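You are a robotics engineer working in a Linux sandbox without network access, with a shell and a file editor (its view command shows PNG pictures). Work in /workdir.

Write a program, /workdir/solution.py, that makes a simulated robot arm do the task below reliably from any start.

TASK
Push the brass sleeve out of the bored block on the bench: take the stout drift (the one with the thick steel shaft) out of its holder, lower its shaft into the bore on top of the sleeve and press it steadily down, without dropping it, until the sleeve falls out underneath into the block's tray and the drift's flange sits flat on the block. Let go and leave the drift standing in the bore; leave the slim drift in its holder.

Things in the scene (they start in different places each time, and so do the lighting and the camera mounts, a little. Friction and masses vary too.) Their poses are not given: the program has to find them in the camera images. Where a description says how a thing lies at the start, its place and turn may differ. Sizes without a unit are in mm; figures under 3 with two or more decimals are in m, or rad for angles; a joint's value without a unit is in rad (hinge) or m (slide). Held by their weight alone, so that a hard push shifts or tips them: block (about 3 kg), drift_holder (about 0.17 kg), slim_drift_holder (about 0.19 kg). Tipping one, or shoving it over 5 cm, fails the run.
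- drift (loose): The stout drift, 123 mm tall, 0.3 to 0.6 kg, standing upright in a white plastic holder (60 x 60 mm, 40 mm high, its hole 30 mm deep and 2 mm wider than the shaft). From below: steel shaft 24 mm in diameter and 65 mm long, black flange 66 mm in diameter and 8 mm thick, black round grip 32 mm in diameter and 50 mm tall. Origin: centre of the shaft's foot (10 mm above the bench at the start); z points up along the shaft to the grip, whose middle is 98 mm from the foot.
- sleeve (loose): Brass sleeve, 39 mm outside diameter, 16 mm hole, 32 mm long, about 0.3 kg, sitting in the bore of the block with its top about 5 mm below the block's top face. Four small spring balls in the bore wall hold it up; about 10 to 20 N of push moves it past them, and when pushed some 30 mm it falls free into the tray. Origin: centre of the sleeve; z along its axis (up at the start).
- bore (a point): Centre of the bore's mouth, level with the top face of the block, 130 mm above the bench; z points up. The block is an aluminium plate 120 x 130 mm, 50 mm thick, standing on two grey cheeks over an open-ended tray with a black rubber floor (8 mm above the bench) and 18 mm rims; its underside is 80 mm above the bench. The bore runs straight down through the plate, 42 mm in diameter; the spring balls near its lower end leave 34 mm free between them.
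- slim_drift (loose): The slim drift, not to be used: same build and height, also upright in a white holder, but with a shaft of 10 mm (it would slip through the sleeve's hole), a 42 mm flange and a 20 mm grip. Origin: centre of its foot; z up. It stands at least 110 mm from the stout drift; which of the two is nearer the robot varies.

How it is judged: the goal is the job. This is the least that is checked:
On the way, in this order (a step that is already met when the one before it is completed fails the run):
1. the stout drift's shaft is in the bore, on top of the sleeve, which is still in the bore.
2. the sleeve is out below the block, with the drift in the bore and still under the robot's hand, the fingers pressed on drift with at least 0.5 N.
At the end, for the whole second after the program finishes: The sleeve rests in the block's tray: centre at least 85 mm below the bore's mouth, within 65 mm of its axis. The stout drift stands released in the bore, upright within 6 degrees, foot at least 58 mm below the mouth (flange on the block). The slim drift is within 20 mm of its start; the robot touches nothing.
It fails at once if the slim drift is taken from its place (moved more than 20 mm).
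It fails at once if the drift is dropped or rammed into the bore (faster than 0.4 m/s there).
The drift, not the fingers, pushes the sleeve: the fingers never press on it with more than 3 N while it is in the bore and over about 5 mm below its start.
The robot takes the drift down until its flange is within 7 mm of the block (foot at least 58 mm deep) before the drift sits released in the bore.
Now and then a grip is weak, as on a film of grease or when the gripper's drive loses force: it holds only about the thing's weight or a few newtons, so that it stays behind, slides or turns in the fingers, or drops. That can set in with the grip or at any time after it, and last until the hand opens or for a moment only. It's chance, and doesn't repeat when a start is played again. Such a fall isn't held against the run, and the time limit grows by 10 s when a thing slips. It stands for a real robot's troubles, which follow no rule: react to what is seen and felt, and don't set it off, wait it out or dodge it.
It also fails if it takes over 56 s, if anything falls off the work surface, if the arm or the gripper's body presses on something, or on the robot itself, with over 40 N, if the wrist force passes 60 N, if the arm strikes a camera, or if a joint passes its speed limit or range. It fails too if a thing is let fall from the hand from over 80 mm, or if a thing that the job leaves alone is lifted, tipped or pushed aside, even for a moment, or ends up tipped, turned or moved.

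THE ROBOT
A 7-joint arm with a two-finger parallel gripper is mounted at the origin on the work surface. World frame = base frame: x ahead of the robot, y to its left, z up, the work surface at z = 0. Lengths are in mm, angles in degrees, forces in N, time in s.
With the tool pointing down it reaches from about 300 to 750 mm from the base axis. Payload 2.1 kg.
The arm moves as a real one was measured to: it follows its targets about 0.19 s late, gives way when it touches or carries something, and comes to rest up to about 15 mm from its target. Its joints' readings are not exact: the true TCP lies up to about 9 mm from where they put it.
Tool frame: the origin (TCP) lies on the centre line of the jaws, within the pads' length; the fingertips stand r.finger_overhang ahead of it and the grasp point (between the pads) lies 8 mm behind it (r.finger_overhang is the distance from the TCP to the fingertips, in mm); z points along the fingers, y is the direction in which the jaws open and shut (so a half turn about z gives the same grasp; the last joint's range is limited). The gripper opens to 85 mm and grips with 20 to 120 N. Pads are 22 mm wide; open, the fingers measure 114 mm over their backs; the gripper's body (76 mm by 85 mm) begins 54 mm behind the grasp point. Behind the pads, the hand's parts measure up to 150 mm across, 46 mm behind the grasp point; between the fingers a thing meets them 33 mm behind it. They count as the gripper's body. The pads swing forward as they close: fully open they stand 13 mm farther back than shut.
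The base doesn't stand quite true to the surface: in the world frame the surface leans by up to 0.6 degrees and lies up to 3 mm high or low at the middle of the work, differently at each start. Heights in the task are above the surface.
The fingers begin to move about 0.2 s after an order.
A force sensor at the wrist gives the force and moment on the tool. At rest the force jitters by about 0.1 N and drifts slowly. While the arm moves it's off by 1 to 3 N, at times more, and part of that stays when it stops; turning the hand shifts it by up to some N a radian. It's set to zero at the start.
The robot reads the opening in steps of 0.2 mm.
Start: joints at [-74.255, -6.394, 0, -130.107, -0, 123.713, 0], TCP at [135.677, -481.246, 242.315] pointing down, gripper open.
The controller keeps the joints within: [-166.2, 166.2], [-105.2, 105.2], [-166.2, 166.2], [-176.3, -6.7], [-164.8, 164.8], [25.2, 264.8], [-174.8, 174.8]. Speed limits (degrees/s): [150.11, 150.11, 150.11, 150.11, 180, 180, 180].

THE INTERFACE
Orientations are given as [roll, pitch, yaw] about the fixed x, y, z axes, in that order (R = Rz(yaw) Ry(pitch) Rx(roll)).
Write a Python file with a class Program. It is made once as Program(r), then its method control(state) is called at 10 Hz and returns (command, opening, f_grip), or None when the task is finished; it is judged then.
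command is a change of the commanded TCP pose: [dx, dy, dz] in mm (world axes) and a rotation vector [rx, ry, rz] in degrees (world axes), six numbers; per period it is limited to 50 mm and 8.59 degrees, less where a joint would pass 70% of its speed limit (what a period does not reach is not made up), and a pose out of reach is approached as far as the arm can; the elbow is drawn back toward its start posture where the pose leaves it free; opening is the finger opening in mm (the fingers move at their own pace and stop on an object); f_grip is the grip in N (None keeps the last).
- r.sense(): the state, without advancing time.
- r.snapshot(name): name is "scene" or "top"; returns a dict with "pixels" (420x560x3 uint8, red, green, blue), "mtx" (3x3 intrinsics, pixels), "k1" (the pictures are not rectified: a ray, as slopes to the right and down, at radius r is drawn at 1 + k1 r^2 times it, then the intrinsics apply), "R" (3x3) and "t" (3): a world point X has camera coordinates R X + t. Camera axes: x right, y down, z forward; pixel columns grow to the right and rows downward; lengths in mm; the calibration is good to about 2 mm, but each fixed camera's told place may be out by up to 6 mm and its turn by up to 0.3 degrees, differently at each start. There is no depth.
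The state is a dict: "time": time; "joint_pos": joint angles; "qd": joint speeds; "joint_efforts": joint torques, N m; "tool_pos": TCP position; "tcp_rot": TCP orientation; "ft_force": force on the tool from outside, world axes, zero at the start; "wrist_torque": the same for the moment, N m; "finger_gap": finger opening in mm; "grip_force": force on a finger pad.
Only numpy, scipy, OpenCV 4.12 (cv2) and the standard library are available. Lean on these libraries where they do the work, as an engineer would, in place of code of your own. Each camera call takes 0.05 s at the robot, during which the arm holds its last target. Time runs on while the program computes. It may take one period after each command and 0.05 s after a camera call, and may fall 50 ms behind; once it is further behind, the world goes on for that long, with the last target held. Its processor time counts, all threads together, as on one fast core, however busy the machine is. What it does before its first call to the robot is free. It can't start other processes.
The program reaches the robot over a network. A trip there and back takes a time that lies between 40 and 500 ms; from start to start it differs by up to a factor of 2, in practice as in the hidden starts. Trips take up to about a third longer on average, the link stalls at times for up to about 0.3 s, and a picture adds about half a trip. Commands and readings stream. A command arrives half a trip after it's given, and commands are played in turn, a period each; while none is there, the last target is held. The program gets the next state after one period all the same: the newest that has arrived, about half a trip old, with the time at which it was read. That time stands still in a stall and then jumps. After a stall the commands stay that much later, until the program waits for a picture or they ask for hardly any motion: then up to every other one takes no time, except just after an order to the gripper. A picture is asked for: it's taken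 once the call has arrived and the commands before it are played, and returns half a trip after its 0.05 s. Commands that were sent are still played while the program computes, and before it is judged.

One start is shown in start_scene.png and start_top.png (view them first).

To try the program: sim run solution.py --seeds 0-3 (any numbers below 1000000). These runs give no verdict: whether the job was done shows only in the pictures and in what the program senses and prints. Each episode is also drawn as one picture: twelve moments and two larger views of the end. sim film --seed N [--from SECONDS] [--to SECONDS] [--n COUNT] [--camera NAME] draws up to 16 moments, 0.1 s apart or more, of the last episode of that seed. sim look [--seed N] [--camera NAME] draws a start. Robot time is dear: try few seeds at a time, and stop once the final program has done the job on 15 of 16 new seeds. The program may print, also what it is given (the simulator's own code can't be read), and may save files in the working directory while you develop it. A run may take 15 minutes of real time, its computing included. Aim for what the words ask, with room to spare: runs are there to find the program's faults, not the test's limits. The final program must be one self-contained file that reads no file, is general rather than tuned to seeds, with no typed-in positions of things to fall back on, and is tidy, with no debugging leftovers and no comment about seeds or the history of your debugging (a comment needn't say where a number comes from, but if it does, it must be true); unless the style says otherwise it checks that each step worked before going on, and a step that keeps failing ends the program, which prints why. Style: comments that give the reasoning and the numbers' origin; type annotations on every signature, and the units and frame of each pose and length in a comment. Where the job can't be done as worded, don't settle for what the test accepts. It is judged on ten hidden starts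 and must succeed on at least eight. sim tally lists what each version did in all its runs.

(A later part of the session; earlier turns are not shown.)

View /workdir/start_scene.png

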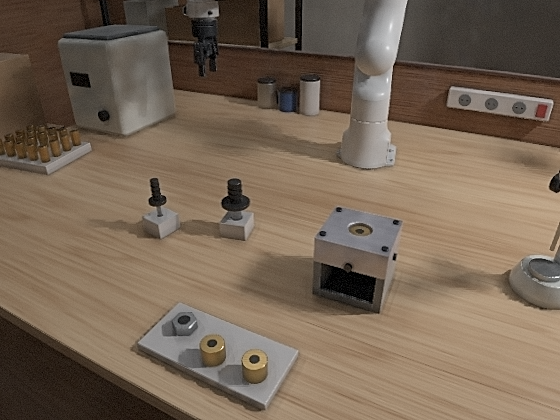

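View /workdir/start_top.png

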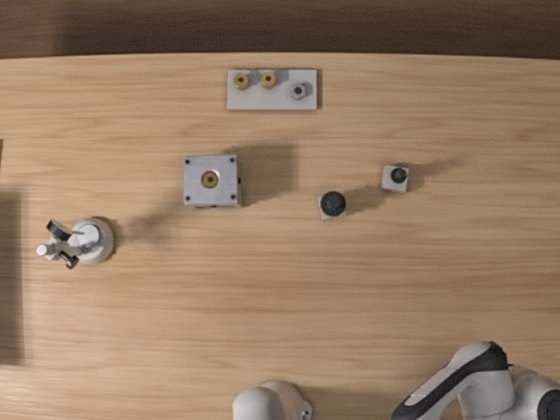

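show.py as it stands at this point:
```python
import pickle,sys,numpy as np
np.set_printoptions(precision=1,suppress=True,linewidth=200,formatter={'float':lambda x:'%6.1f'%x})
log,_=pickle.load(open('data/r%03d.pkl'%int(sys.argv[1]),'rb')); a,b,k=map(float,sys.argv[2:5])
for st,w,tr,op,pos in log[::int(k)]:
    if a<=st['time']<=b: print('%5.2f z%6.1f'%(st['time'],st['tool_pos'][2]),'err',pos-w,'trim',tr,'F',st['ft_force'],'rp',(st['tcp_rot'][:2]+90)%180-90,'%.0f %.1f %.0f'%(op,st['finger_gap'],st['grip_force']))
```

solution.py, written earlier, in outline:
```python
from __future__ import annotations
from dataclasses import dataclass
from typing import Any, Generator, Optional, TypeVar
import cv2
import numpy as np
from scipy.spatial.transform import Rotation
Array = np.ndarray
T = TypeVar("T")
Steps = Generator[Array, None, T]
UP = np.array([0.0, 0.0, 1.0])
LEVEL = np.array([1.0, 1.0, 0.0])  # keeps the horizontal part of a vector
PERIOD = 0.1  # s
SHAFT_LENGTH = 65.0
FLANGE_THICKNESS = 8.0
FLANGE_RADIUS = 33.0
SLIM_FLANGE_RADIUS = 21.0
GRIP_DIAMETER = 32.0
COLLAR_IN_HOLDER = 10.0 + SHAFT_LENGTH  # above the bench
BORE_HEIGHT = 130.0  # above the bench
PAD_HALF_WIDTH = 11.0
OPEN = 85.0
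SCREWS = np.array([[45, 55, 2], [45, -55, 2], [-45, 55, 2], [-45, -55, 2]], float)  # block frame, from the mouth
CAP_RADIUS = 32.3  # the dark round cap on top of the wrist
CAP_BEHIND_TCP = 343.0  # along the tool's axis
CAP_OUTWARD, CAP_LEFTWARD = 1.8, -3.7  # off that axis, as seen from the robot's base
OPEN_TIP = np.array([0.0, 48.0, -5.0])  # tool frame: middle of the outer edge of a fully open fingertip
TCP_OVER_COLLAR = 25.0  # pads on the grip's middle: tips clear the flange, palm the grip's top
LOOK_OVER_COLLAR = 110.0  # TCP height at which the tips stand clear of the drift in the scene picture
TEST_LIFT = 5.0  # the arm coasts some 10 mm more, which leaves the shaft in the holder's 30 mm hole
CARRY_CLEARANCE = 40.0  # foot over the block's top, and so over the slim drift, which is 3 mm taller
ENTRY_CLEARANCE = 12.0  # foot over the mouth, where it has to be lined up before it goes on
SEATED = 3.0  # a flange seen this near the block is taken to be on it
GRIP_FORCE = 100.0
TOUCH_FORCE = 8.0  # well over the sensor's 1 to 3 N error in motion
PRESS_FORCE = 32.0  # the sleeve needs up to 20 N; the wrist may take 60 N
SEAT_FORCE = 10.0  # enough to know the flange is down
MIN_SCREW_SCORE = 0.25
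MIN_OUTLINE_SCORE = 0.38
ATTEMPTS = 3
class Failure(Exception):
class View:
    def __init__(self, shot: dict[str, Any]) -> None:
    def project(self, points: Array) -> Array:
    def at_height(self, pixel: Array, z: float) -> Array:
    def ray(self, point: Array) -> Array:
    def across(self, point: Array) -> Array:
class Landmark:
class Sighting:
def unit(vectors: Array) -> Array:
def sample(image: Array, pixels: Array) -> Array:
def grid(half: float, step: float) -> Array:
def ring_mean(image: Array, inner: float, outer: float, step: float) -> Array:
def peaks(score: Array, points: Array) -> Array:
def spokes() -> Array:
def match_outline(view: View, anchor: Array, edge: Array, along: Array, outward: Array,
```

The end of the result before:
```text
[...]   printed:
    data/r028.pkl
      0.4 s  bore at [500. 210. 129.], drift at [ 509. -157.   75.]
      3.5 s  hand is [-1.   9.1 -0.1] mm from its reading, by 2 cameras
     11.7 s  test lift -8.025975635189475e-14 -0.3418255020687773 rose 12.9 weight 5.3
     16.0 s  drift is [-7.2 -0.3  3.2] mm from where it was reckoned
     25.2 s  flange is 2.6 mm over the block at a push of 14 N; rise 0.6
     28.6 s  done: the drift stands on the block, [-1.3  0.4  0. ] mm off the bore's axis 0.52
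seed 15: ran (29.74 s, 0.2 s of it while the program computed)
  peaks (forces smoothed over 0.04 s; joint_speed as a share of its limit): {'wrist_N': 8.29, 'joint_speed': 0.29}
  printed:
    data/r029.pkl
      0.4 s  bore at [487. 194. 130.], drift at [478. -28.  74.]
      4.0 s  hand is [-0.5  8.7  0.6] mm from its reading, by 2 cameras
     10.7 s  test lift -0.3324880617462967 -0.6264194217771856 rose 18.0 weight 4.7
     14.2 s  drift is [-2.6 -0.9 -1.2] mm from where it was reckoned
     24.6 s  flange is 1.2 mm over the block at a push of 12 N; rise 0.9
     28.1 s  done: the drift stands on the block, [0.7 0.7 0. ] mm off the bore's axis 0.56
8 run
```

```bash
cd /workdir; python3 show.py 23 14 23 2 | cut -c1-150; cat > ends.py <<'E'
import pickle,sys,cv2,numpy as np
from solution import *
ims=[]
for n in range(int(sys.argv[1]),int(sys.argv[2])+1):
    log,sh=pickle.load(open('data/r%03d.pkl'%n,'rb')); b=locate_bore(View(sh[0][1]),View(sh[1][1])); v=View(sh[-1][1]); u,w=v.project(b.point).astype(int)
    im=cv2.resize(sh[-1][1]['pixels'][w-60:w+90,u-70:u+70,::-1],None,fx=3,fy=3,interpolation=cv2.INTER_CUBIC); ims.append((255*(im/255)**.65).astype('u1'))
while len(ims)%4: ims.append(ims[0]*0)
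cv2.imwrite('z.png',np.vstack([np.hstack(ims[i:i+4]) for i in range(0,len(ims),4)]))
E
python3 ends.py 18 29
```

View /workdir/z.png

```text
14.71 z 265.5 err [  -7.4    4.7   10.4] trim [   1.3    1.8   16.0] F [   0.2    0.1   -4.1] rp [  -0.9    0.9] 0 30.2 99
14.88 z 265.6 err [  -7.2    4.1   13.4] trim [   3.2    0.6   16.0] F [  -0.1    0.0   -4.7] rp [  -0.9    1.0] 0 30.2 99
15.11 z 265.3 err [  -6.9    2.1   15.8] trim [   5.0   -0.0   16.0] F [   0.1    0.4   -4.3] rp [  -0.9    1.0] 0 30.2 99
15.31 z 262.9 err [  -5.3    0.9   16.2] trim [   6.5   -0.3   16.0] F [  -0.0    0.5   -4.3] rp [  -0.8    0.9] 0 30.2 99
15.50 z 259.8 err [  -3.5   -0.1   15.9] trim [   7.5   -0.4   16.0] F [   0.1    0.3   -3.5] rp [  -0.7    0.8] 0 30.2 99
15.70 z 256.8 err [  -1.6   -0.6   15.7] trim [   8.0   -0.3   16.0] F [   0.3   -0.1   -3.9] rp [  -0.7    0.7] 0 30.2 99
15.91 z 253.9 err [  -0.1   -0.8   15.6] trim [   8.2   -0.1   16.0] F [   0.5    0.0   -3.9] rp [  -0.6    0.6] 0 30.2 99
16.11 z 251.1 err [   0.8   -0.8   15.6] trim [   8.0    0.1   16.0] F [  -0.1    0.3   -3.9] rp [  -0.5    0.5] 0 30.2 99
16.31 z 248.3 err [   1.1   -0.7   15.6] trim [   7.7    0.3   16.0] F [  -0.1    0.1   -4.1] rp [  -0.4    0.4] 0 30.2 99
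16.50 z 245.7 err [   1.2   -0.6   15.7] trim [   7.4    0.5   16.0] F [  -0.1    0.4   -4.1] rp [  -0.4    0.3] 0 30.2 99
16.71 z 242.8 err [   1.0   -0.5   15.6] trim [   7.1    0.6   16.0] F [   0.0    0.6   -3.8] rp [  -0.3    0.3] 0 30.2 99
16.91 z 240.0 err [   0.8   -0.4   15.7] trim [   6.9    0.7   16.0] F [   0.0    0.2   -3.9] rp [  -0.3    0.2] 0 30.2 99
17.11 z 237.2 err [   0.5   -0.3   15.7] trim [   6.8    0.8   16.0] F [   0.2    0.5   -3.5] rp [  -0.3    0.2] 0 30.2 99
17.31 z 234.4 err [   0.3   -0.3   15.7] trim [   6.7    0.9   16.0] F [   0.0    0.0   -3.9] rp [  -0.2    0.1] 0 30.2 99
17.51 z 231.7 err [   0.2   -0.3   15.7] trim [   6.6    1.0   16.0] F [   0.1   -0.2   -3.8] rp [  -0.2    0.1] 0 30.2 99
17.60 z 230.4 err [   0.1   -0.2   16.5] trim [   6.6    1.0   16.0] F [  -0.3   -0.0   -4.0] rp [  -0.2    0.1] 0 30.2 99
17.90 z 226.2 err [   0.0   -0.2   16.3] trim [   6.6    1.1   16.0] F [  -0.6    0.1   -4.0] rp [  -0.1    0.1] 0 30.2 99
18.10 z 223.4 err [  -0.1   -0.2   17.4] trim [   6.6    1.1   16.0] F [   0.1    0.2   -3.8] rp [  -0.1    0.1] 0 30.2 99
18.31 z 220.7 err [   0.1   -0.1   18.8] trim [   6.5    1.2   16.0] F [   0.2   -0.3   -3.7] rp [  -0.1    0.0] 0 30.2 99
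18.51 z 216.8 err [   0.0   -0.1   18.9] trim [   6.5    1.2   16.0] F [  -0.3   -0.0   -3.6] rp [  -0.1    0.0] 0 30.2 99
18.71 z 214.9 err [   0.7   -0.0   21.0] trim [   6.4    1.2   16.0] F [  -0.5   -0.1   -1.2] rp [   0.1    0.0] 0 30.2 99
18.90 z 214.7 err [   1.7    0.2   24.8] trim [   6.0    1.2   16.0] F [  -1.1   -0.0    1.5] rp [   0.3   -0.0] 0 30.2 99
19.11 z 214.5 err [   2.5    0.3   28.6] trim [   5.4    1.1   16.0] F [  -2.0   -0.3    4.4] rp [   0.4   -0.0] 0 30.2 100
19.31 z 214.2 err [   3.1    0.4   32.3] trim [   4.7    1.0   16.0] F [  -2.3   -0.3    7.0] rp [   0.6   -0.1] 0 30.2 100
19.50 z 213.1 err [   3.7    0.4   35.2] trim [   3.8    0.9   16.0] F [  -1.3   -0.0    5.5] rp [   0.8   -0.1] 0 30.2 100
19.71 z 202.5 err [   1.6    0.4   28.6] trim [   3.1    0.8   16.0] F [   0.1    1.6   -1.6] rp [   0.6   -0.1] 0 30.2 99
19.91 z 189.5 err [  -2.1   -0.3   19.6] trim [   3.4    0.8   16.0] F [   0.2    0.3   -3.3] rp [  -0.1    0.0] 0 30.2 99
20.11 z 184.4 err [  -3.2   -0.6   18.5] trim [   4.2    1.0   16.0] F [   0.2    0.1   -3.3] rp [  -0.3    0.0] 0 30.2 99
20.31 z 181.4 err [  -3.4   -0.6   19.5] trim [   5.1    1.1   16.0] F [   0.1   -0.2   -3.2] rp [  -0.3    0.0] 0 30.2 99
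20.50 z 177.7 err [  -3.1   -0.6   19.8] trim [   5.9    1.3   16.0] F [  -0.5    0.4   -3.8] rp [  -0.3    0.0] 0 30.0 99
20.52 z 177.2 err [  -3.0   -0.6   21.3] trim [   6.7    1.4   16.0] F [  -0.4    0.2   -4.3] rp [  -0.3    0.0] 0 30.0 101
20.91 z 169.7 err [  -1.7   -0.4   17.8] trim [   7.2    1.5   16.0] F [   0.2    0.1   -3.8] rp [  -0.3    0.0] 0 30.0 101
21.10 z 167.5 err [  -0.8   -0.2   19.6] trim [   7.4    1.6   16.0] F [  -0.4    0.3   -4.0] rp [  -0.2    0.0] 0 30.0 101
21.31 z 165.1 err [  -0.1   -0.1   21.1] trim [   7.5    1.6   16.0] F [  -0.1    0.3   -3.7] rp [  -0.2    0.0] 0 30.0 101
21.50 z 161.9 err [   0.5    0.0   22.0] trim [   7.4    1.6   16.0] F [  -0.1   -0.4   -4.1] rp [  -0.1    0.0] 0 30.0 101
21.70 z 157.7 err [   0.7    0.1   21.8] trim [   7.2    1.6   16.0] F [  -0.4    0.2   -4.0] rp [  -0.1    0.0] 0 30.0 101
21.89 z 155.4 err [   1.9    0.2   19.5] trim [   7.2    1.6   16.0] F [  -0.7    0.0   -1.0] rp [   0.1   -0.0] 0 30.0 101
22.10 z 155.4 err [   3.0    0.5   19.4] trim [   7.2    1.6   16.0] F [  -1.3   -0.3    1.6] rp [   0.3   -0.0] 0 30.0 101
22.60 z 155.4 err [   3.6    0.7    1.8] trim [   6.3    1.5    0.0] F [  -1.3   -0.2    2.9] rp [   0.4   -0.0] 0 30.0 101
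22.79 z 155.4 err [   3.6    0.7    0.0] trim [   5.4    1.3    0.0] F [  -1.3   -0.4    2.8] rp [   0.4   -0.0] 0 30.0 101
22.99 z 155.4 err [   3.6    0.7    0.0] trim [   5.4    1.3    0.0] F [  -1.2   -0.3    2.7] rp [   0.4   -0.0] 85 30.0 101
```

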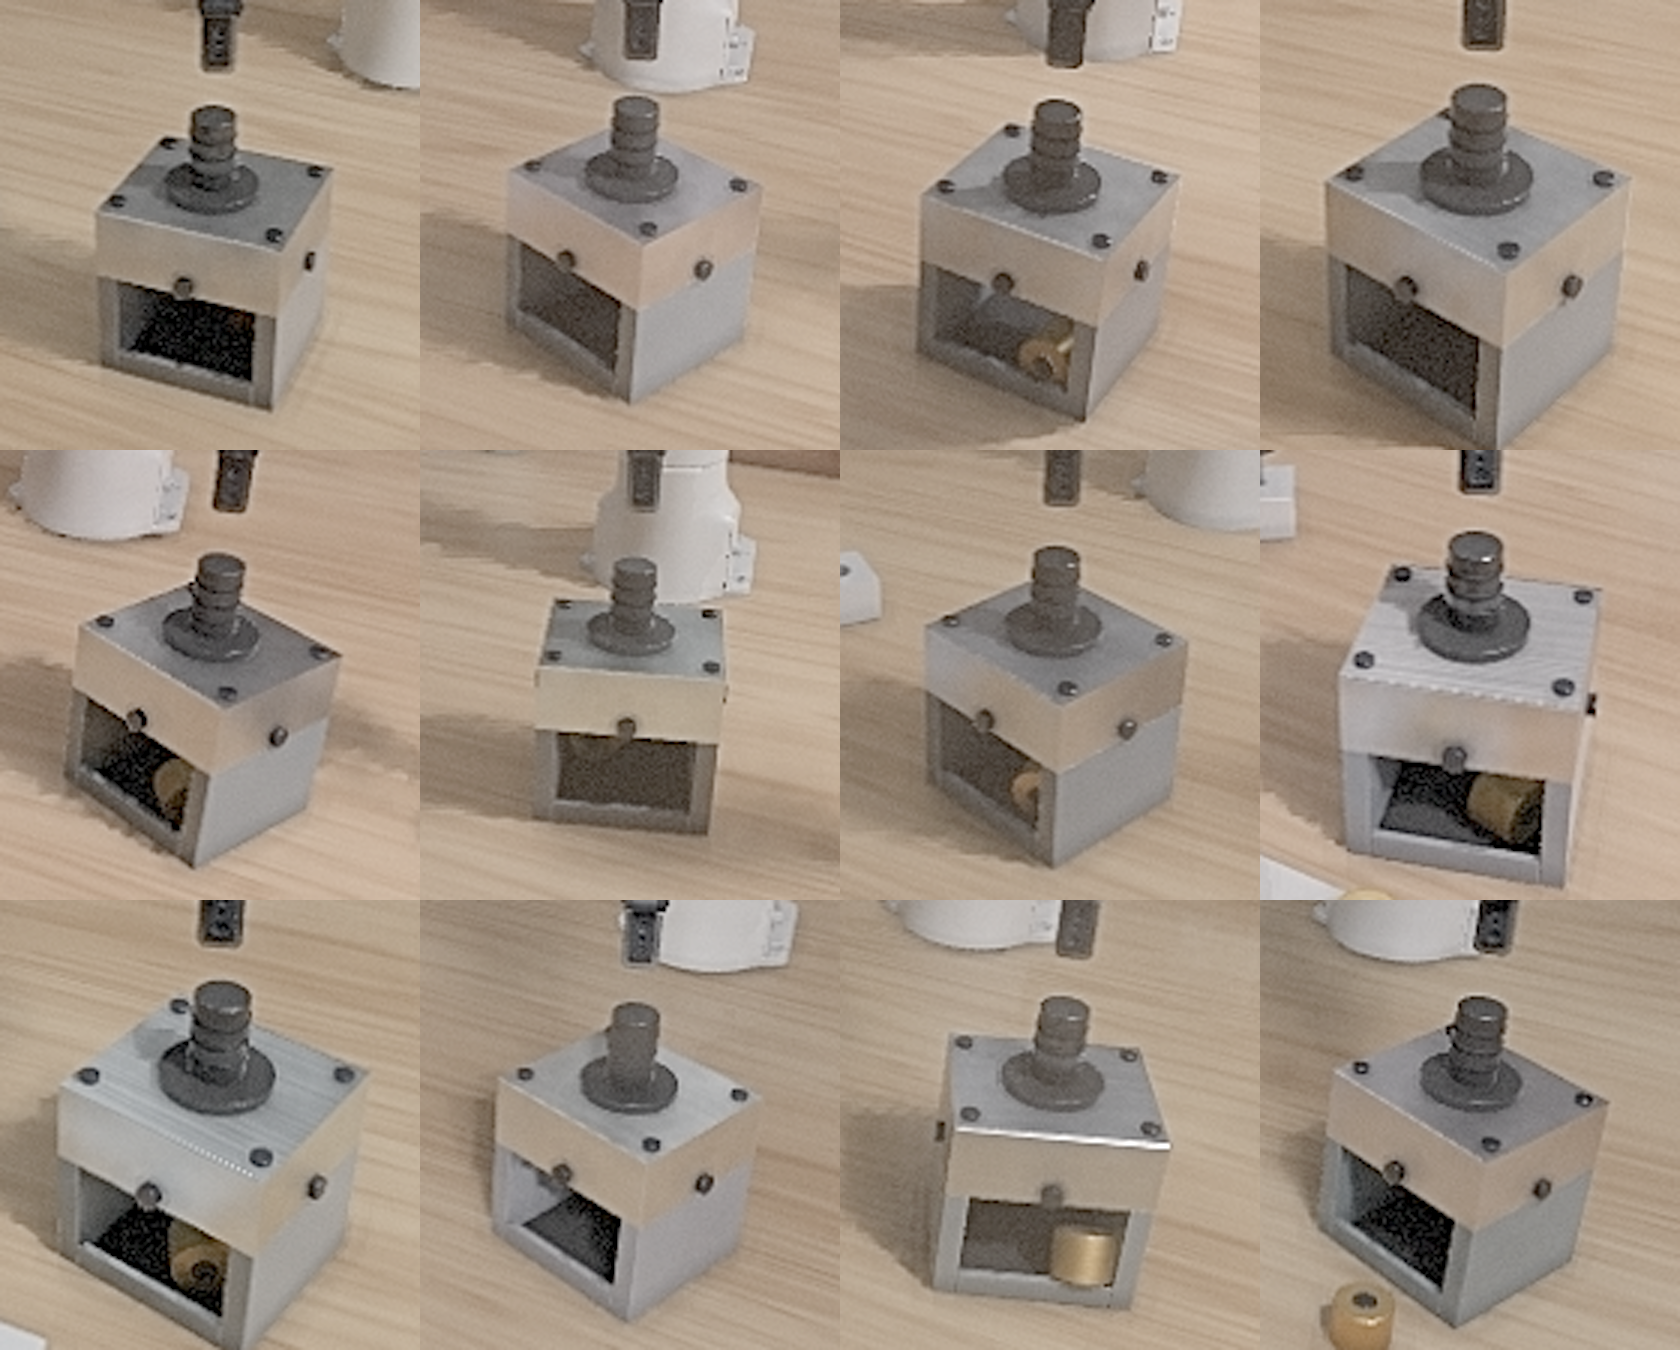

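```bash
cd /workdir; python3 show.py 29 18 25 1 | cut -c1-150; sim film --seed 15 --from 21.2 --to 24.2 --n 16 --camera scene; sim tally
```

```text
18.04 z 226.8 err [   3.8    1.3    5.3] trim [   7.9    2.0   14.6] F [  -0.0    0.1   -4.1] rp [  -0.6    0.1] 0 30.2 99
18.15 z 226.5 err [   3.7    1.3    4.9] trim [   7.4    1.8   14.6] F [   0.1   -0.0   -4.3] rp [  -0.5    0.1] 0 30.2 99
18.24 z 226.1 err [   3.6    1.3    4.5] trim [   7.0    1.6   14.6] F [   0.3   -0.2   -4.4] rp [  -0.5    0.0] 0 30.2 99
18.35 z 225.7 err [   3.4    1.2    4.1] trim [   6.5    1.5   14.6] F [   0.1   -0.1   -4.3] rp [  -0.5    0.0] 0 30.2 99
18.45 z 225.3 err [   3.3    1.2    3.7] trim [   6.1    1.3   14.6] F [   0.2   -0.2   -4.3] rp [  -0.5    0.0] 0 30.2 99
18.56 z 224.9 err [   3.1    1.1    3.2] trim [   5.7    1.2   14.6] F [   0.0    0.0   -4.4] rp [  -0.5    0.0] 0 30.2 99
18.65 z 224.5 err [   3.0    1.1    2.9] trim [   5.3    1.0   14.6] F [   0.1    0.2   -4.3] rp [  -0.5    0.0] 0 30.2 99
18.76 z 224.1 err [   2.9    1.0    2.5] trim [   4.9    0.9   14.6] F [   0.2   -0.0   -4.3] rp [  -0.5    0.0] 0 30.2 99
18.84 z 223.8 err [   2.8    1.0    2.2] trim [   4.6    0.8   14.6] F [   0.1    0.3   -4.2] rp [  -0.5    0.0] 0 30.2 99
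18.93 z 223.5 err [   2.7    1.0    1.9] trim [   4.2    0.6   14.6] F [  -0.1    0.2   -4.3] rp [  -0.5   -0.0] 0 30.2 99
19.03 z 223.2 err [   2.6    0.9    1.6] trim [   3.9    0.5   14.6] F [   0.0   -0.0   -4.5] rp [  -0.5   -0.0] 0 30.2 99
19.15 z 222.8 err [   2.5    0.9    1.2] trim [   3.6    0.4   14.6] F [   0.1   -0.0   -4.2] rp [  -0.5   -0.0] 0 30.2 99
19.25 z 222.5 err [   2.4    0.8    0.9] trim [   3.2    0.3   14.6] F [   0.1   -0.1   -4.3] rp [  -0.5   -0.0] 0 30.2 99
19.35 z 222.4 err [   2.2    0.8    2.7] trim [   3.0    0.2   14.6] F [   0.1    0.2   -4.3] rp [  -0.5   -0.0] 0 30.2 99
19.44 z 222.3 err [   2.0    0.7    4.7] trim [   2.7    0.1   14.6] F [  -0.1    0.1   -4.3] rp [  -0.4   -0.0] 0 30.2 99
19.55 z 222.3 err [   1.7    0.5    6.7] trim [   2.5    0.0   14.6] F [  -0.0    0.2   -4.3] rp [  -0.4   -0.0] 0 30.2 99
19.65 z 222.3 err [   1.5    0.4    8.7] trim [   2.3   -0.0   14.6] F [   0.0   -0.1   -3.9] rp [  -0.4   -0.0] 0 30.2 99
19.76 z 221.4 err [   1.3    0.3    9.8] trim [   2.1   -0.1   14.6] F [  -0.1    0.1   -4.0] rp [  -0.3   -0.0] 0 30.2 99
19.85 z 219.9 err [   0.9    0.2   10.3] trim [   2.0   -0.1   14.6] F [  -0.1    0.1   -4.2] rp [  -0.3   -0.0] 0 30.2 99
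19.96 z 217.9 err [   0.2   -0.1   10.3] trim [   2.0   -0.1   14.6] F [  -0.0    0.4   -4.1] rp [  -0.2   -0.0] 0 30.2 99
20.03 z 216.5 err [  -0.2   -0.3   10.9] trim [   2.0   -0.0   14.6] F [   0.1   -0.2   -4.2] rp [  -0.2   -0.0] 0 30.2 99
20.16 z 215.2 err [  -0.4   -0.3   11.6] trim [   2.0    0.0   14.6] F [  -0.4   -0.1   -1.7] rp [  -0.1   -0.0] 0 30.2 99
20.23 z 215.2 err [  -0.2   -0.2   13.6] trim [   2.1    0.0   14.6] F [  -0.7   -0.2   -1.0] rp [  -0.1   -0.0] 0 30.2 99
20.35 z 215.1 err [  -0.1   -0.1   15.4] trim [   2.1    0.0   14.6] F [  -1.1   -0.2    0.5] rp [  -0.0   -0.0] 0 30.2 99
20.46 z 214.9 err [   0.0   -0.1   17.3] trim [   2.1    0.1   14.6] F [  -1.4   -0.3    1.5] rp [   0.1   -0.0] 0 30.2 99
20.54 z 214.8 err [   0.0   -0.1   19.2] trim [   2.1    0.1   14.6] F [  -1.6   -0.5    2.7] rp [   0.1    0.0] 0 30.2 100
20.66 z 214.7 err [   0.0   -0.1   21.1] trim [   2.1    0.1   14.6] F [  -1.9   -0.8    4.1] rp [   0.2    0.0] 0 30.2 100
20.75 z 214.6 err [  -0.0   -0.0   22.9] trim [   2.1    0.1   14.6] F [  -2.1   -0.8    5.0] rp [   0.2    0.0] 0 30.2 100
20.83 z 214.5 err [  -0.0   -0.0   24.8] trim [   2.1    0.1   14.6] F [  -2.2   -0.9    6.0] rp [   0.3    0.0] 0 30.2 100
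20.96 z 214.2 err [   0.0    0.0   26.6] trim [   2.1    0.1   14.6] F [  -2.4   -0.9    6.7] rp [   0.4    0.0] 0 30.2 100
21.02 z 213.9 err [   0.3    0.1   28.3] trim [   2.0    0.1   14.6] F [  -2.1   -0.4    6.5] rp [   0.5    0.1] 0 30.2 100
21.16 z 212.3 err [   0.7    0.2   28.7] trim [   1.9    0.0   14.6] F [  -1.3   -0.8    3.1] rp [   0.7    0.1] 0 30.2 100
21.23 z 209.8 err [   0.2   -0.0   28.2] trim [   1.9    0.0   14.6] F [   0.3   -0.2   -1.3] rp [   0.8    0.1] 0 30.2 99
21.36 z 202.4 err [  -1.5   -0.6   22.8] trim [   2.1    0.1   14.6] F [  -0.0    0.2   -2.7] rp [   0.7    0.1] 0 30.2 99
21.46 z 197.0 err [  -2.0   -0.8   19.4] trim [   2.4    0.2   14.6] F [   0.7    0.6   -3.2] rp [   0.6    0.1] 0 30.2 99
21.56 z 193.1 err [  -2.4   -1.0   17.5] trim [   2.7    0.3   14.6] F [   0.8    0.6   -3.1] rp [   0.4    0.1] 0 30.2 99
21.65 z 190.6 err [  -2.6   -1.1   17.0] trim [   3.0    0.5   14.6] F [   0.6    0.3   -3.4] rp [   0.3    0.0] 0 30.2 99
21.75 z 188.5 err [  -2.7   -1.2   16.9] trim [   3.3    0.6   14.6] F [   0.1   -0.1   -3.4] rp [   0.3    0.0] 0 30.2 99
21.86 z 186.6 err [  -2.6   -1.1   17.0] trim [   3.7    0.8   14.6] F [   0.5    0.3   -3.7] rp [   0.2    0.0] 0 30.2 99
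21.95 z 184.9 err [  -2.5   -1.1   17.3] trim [   4.0    0.9   14.6] F [  -0.0    0.3   -3.4] rp [   0.2    0.0] 0 30.2 99
22.03 z 183.4 err [  -2.5   -1.0   17.8] trim [   4.3    1.0   14.6] F [   0.2    0.1   -3.0] rp [   0.2    0.0] 0 30.2 99
22.15 z 181.1 err [  -2.4   -1.0   17.4] trim [   4.6    1.2   14.6] F [   0.1   -0.2   -3.9] rp [   0.1    0.0] 0 30.2 99
22.25 z 178.6 err [  -2.5   -1.0   17.0] trim [   5.0    1.3   14.6] F [   0.2   -0.3   -4.2] rp [   0.0   -0.0] 0 30.2 99
22.36 z 175.4 err [  -2.8   -1.2   15.8] trim [   5.3    1.4   14.6] F [   0.2   -0.2   -3.8] rp [  -0.1   -0.0] 0 30.0 99
22.46 z 172.7 err [  -2.7   -1.2   15.1] trim [   5.7    1.6   14.6] F [   0.5    0.2   -4.0] rp [  -0.1   -0.0] 0 30.0 100
22.55 z 170.7 err [  -2.4   -1.1   15.0] trim [   6.0    1.7   14.6] F [   0.9   -0.4   -4.2] rp [  -0.1   -0.0] 0 30.0 100
22.66 z 168.5 err [  -2.0   -0.9   14.9] trim [   6.2    1.9   14.6] F [   0.0   -0.2   -4.7] rp [  -0.1   -0.0] 0 30.0 100
22.76 z 166.7 err [  -1.6   -0.7   15.1] trim [   6.4    2.0   14.6] F [   0.0    0.3   -4.9] rp [  -0.1   -0.0] 0 30.0 100
22.86 z 164.9 err [  -1.2   -0.6   15.2] trim [   6.6    2.0   14.6] F [   0.2    0.2   -4.3] rp [  -0.1   -0.0] 0 30.0 100
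22.96 z 162.9 err [  -0.9   -0.4   15.3] trim [   6.7    2.1   14.6] F [   0.4   -0.2   -4.0] rp [  -0.1   -0.0] 0 30.0 100
23.05 z 161.1 err [  -0.6   -0.3   15.5] trim [   6.8    2.1   14.6] F [  -0.1    0.7   -4.6] rp [  -0.1   -0.0] 0 30.0 100
23.15 z 159.1 err [  -0.3   -0.2   15.5] trim [   6.8    2.1   14.6] F [   0.1    0.2   -4.6] rp [  -0.1   -0.0] 0 30.0 100
23.26 z 156.9 err [  -0.1   -0.1   15.3] trim [   6.8    2.2   14.6] F [  -0.1    0.4   -4.7] rp [  -0.1   -0.0] 0 30.0 100
23.35 z 156.4 err [   0.7    0.1   16.5] trim [   6.8    2.1   14.6] F [  -1.0   -0.2   -1.3] rp [   0.0   -0.0] 0 30.0 100
23.46 z 156.3 err [   1.4    0.3   18.2] trim [   6.6    2.1   14.6] F [  -0.5   -0.0   -1.2] rp [   0.2    0.0] 0 30.0 100
23.53 z 156.2 err [   1.8    0.5   19.7] trim [   6.3    2.0   14.6] F [  -0.9   -0.1   -0.4] rp [   0.3    0.0] 0 30.0 100
23.66 z 156.1 err [   2.5    0.7   20.7] trim [   6.0    1.9   14.6] F [  -1.1   -0.7    1.2] rp [   0.4    0.1] 0 30.0 100
23.75 z 156.1 err [   2.9    0.9   21.5] trim [   5.6    1.8   14.6] F [  -1.3   -0.7    2.4] rp [   0.5    0.1] 0 30.0 100
23.84 z 156.0 err [   3.2    0.9   22.2] trim [   5.2    1.7   14.6] F [  -1.3   -0.7    3.2] rp [   0.6    0.1] 0 30.0 100
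23.94 z 156.0 err [   3.3    1.0   23.0] trim [   4.8    1.6   14.6] F [  -1.4   -0.6    4.1] rp [   0.6    0.1] 0 30.0 101
24.03 z 156.0 err [   3.4    1.0   23.8] trim [   4.3    1.5   14.6] F [  -1.4   -0.9    4.9] rp [   0.6    0.1] 0 30.0 101
24.15 z 155.9 err [   3.4    1.0   24.6] trim [   3.9    1.3   14.6] F [  -1.6   -0.8    5.6] rp [   0.6    0.1] 0 30.0 101
24.24 z 155.9 err [   3.4    1.0   24.5] trim [   3.9    1.3   14.6] F [  -1.9   -0.8    6.2] rp [   0.6    0.1] 0 30.0 101
24.34 z 155.9 err [   3.4    1.0   24.5] trim [   3.9    1.3   14.6] F [  -1.9   -1.0    7.0] rp [   0.6    0.1] 0 30.0 101
24.45 z 155.9 err [   3.4    1.0   24.5] trim [   3.9    1.3   14.6] F [  -2.1   -1.1    7.7] rp [   0.6    0.1] 0 30.0 101
24.54 z 155.9 err [   3.4    1.0   24.5] trim [   3.9    1.3   14.6] F [  -2.1   -1.1    8.0] rp [   0.6    0.1] 0 30.0 101
24.65 z 155.9 err [   3.4    1.0    8.5] trim [   3.5    1.2    0.0] F [  -2.2   -1.1    7.9] rp [   0.6    0.1] 0 30.0 101
picture: /workdir/pics/part_0_15.png
version 1, grab.py: 12 runs, on seeds 0-11; peak wrist force 0 N, highest fall 0 mm, largest shift of a thing to be left alone 0 mm
version 2, probe.py: 2 runs, on seeds 0-1; peak wrist force 1 N, highest fall 0 mm, largest shift of a thing to be left alone 0 mm
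version 3, dev.py: 2 runs, on seeds 0-1; peak wrist force 9 N, highest fall 29 mm, largest shift of a thing to be left alone 2 mm
version 4, dev.py: 6 runs, on seeds 2-7; peak wrist force 8 N, highest fall 38 mm, largest shift of a thing to be left alone 6 mm
version 5, dev.py: 8 runs, on seeds 8-15; peak wrist force 9 N, highest fall 36 mm, largest shift of a thing to be left alone 4 mm
The program as it stands hasn't run.
```

View /workdir/pics/part_0_15.png

```bash
cd /workdir; python3 -c "
import pickle,cv2,numpy as np
log,sh=pickle.load(open('data/r029.pkl','rb'))
cv2.imwrite('z.png',np.vstack([np.hstack([sh[i][1]['pixels'][...,::-1] for i in (1,6,-1)])]))"; ls pics | tail -30
```

View /workdir/z.png

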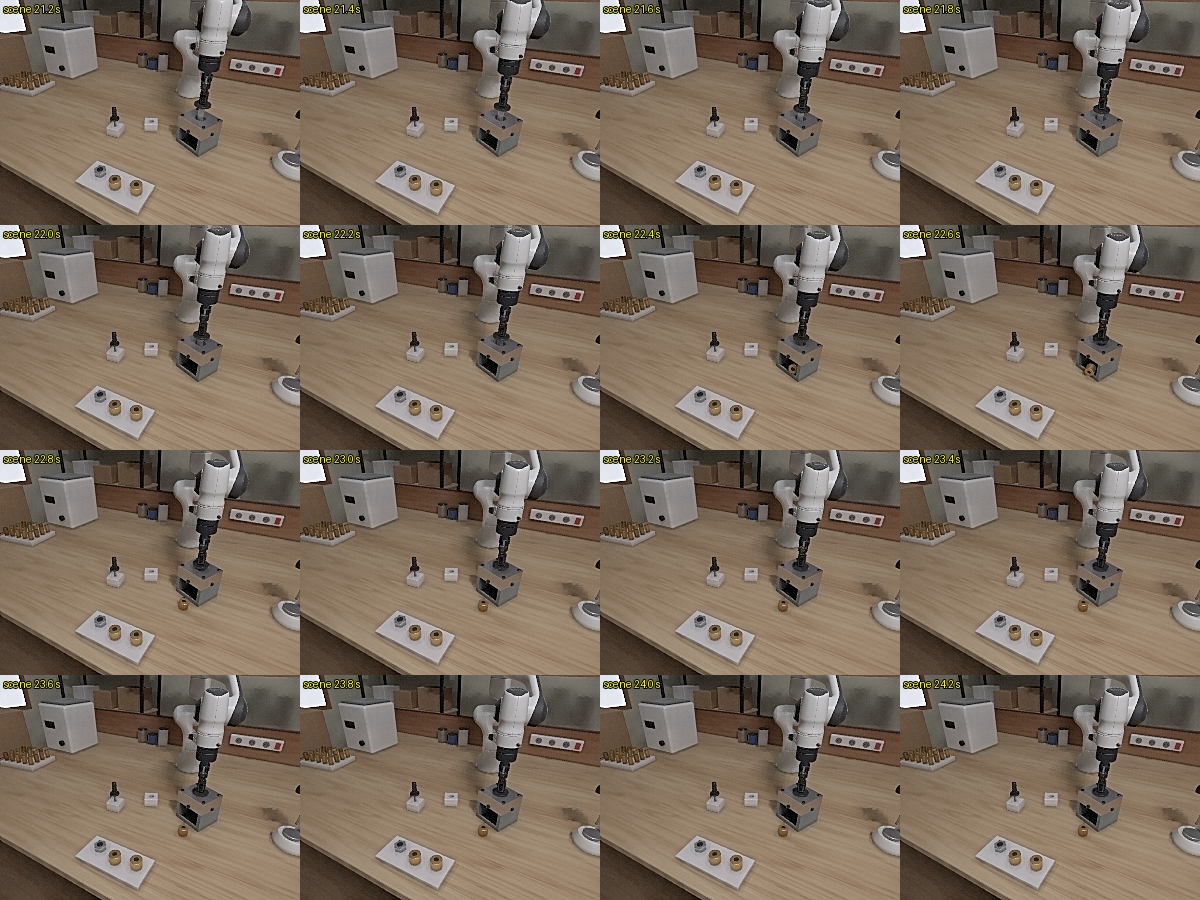

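```text
film_14_0.png
film_14_1.png
film_16_0.png
film_16_1.png
film_22_2.png
film_22_3.png
film_22_4.png
film_22_5.png
film_22_6.png
film_22_7.png
film_30_10.png
film_30_11.png
film_30_12.png
film_30_13.png
film_30_14.png
film_30_15.png
film_30_8.png
film_30_9.png
look_1.png
look_2.png
look_3.png
look_4.png
part_0_15.png
```

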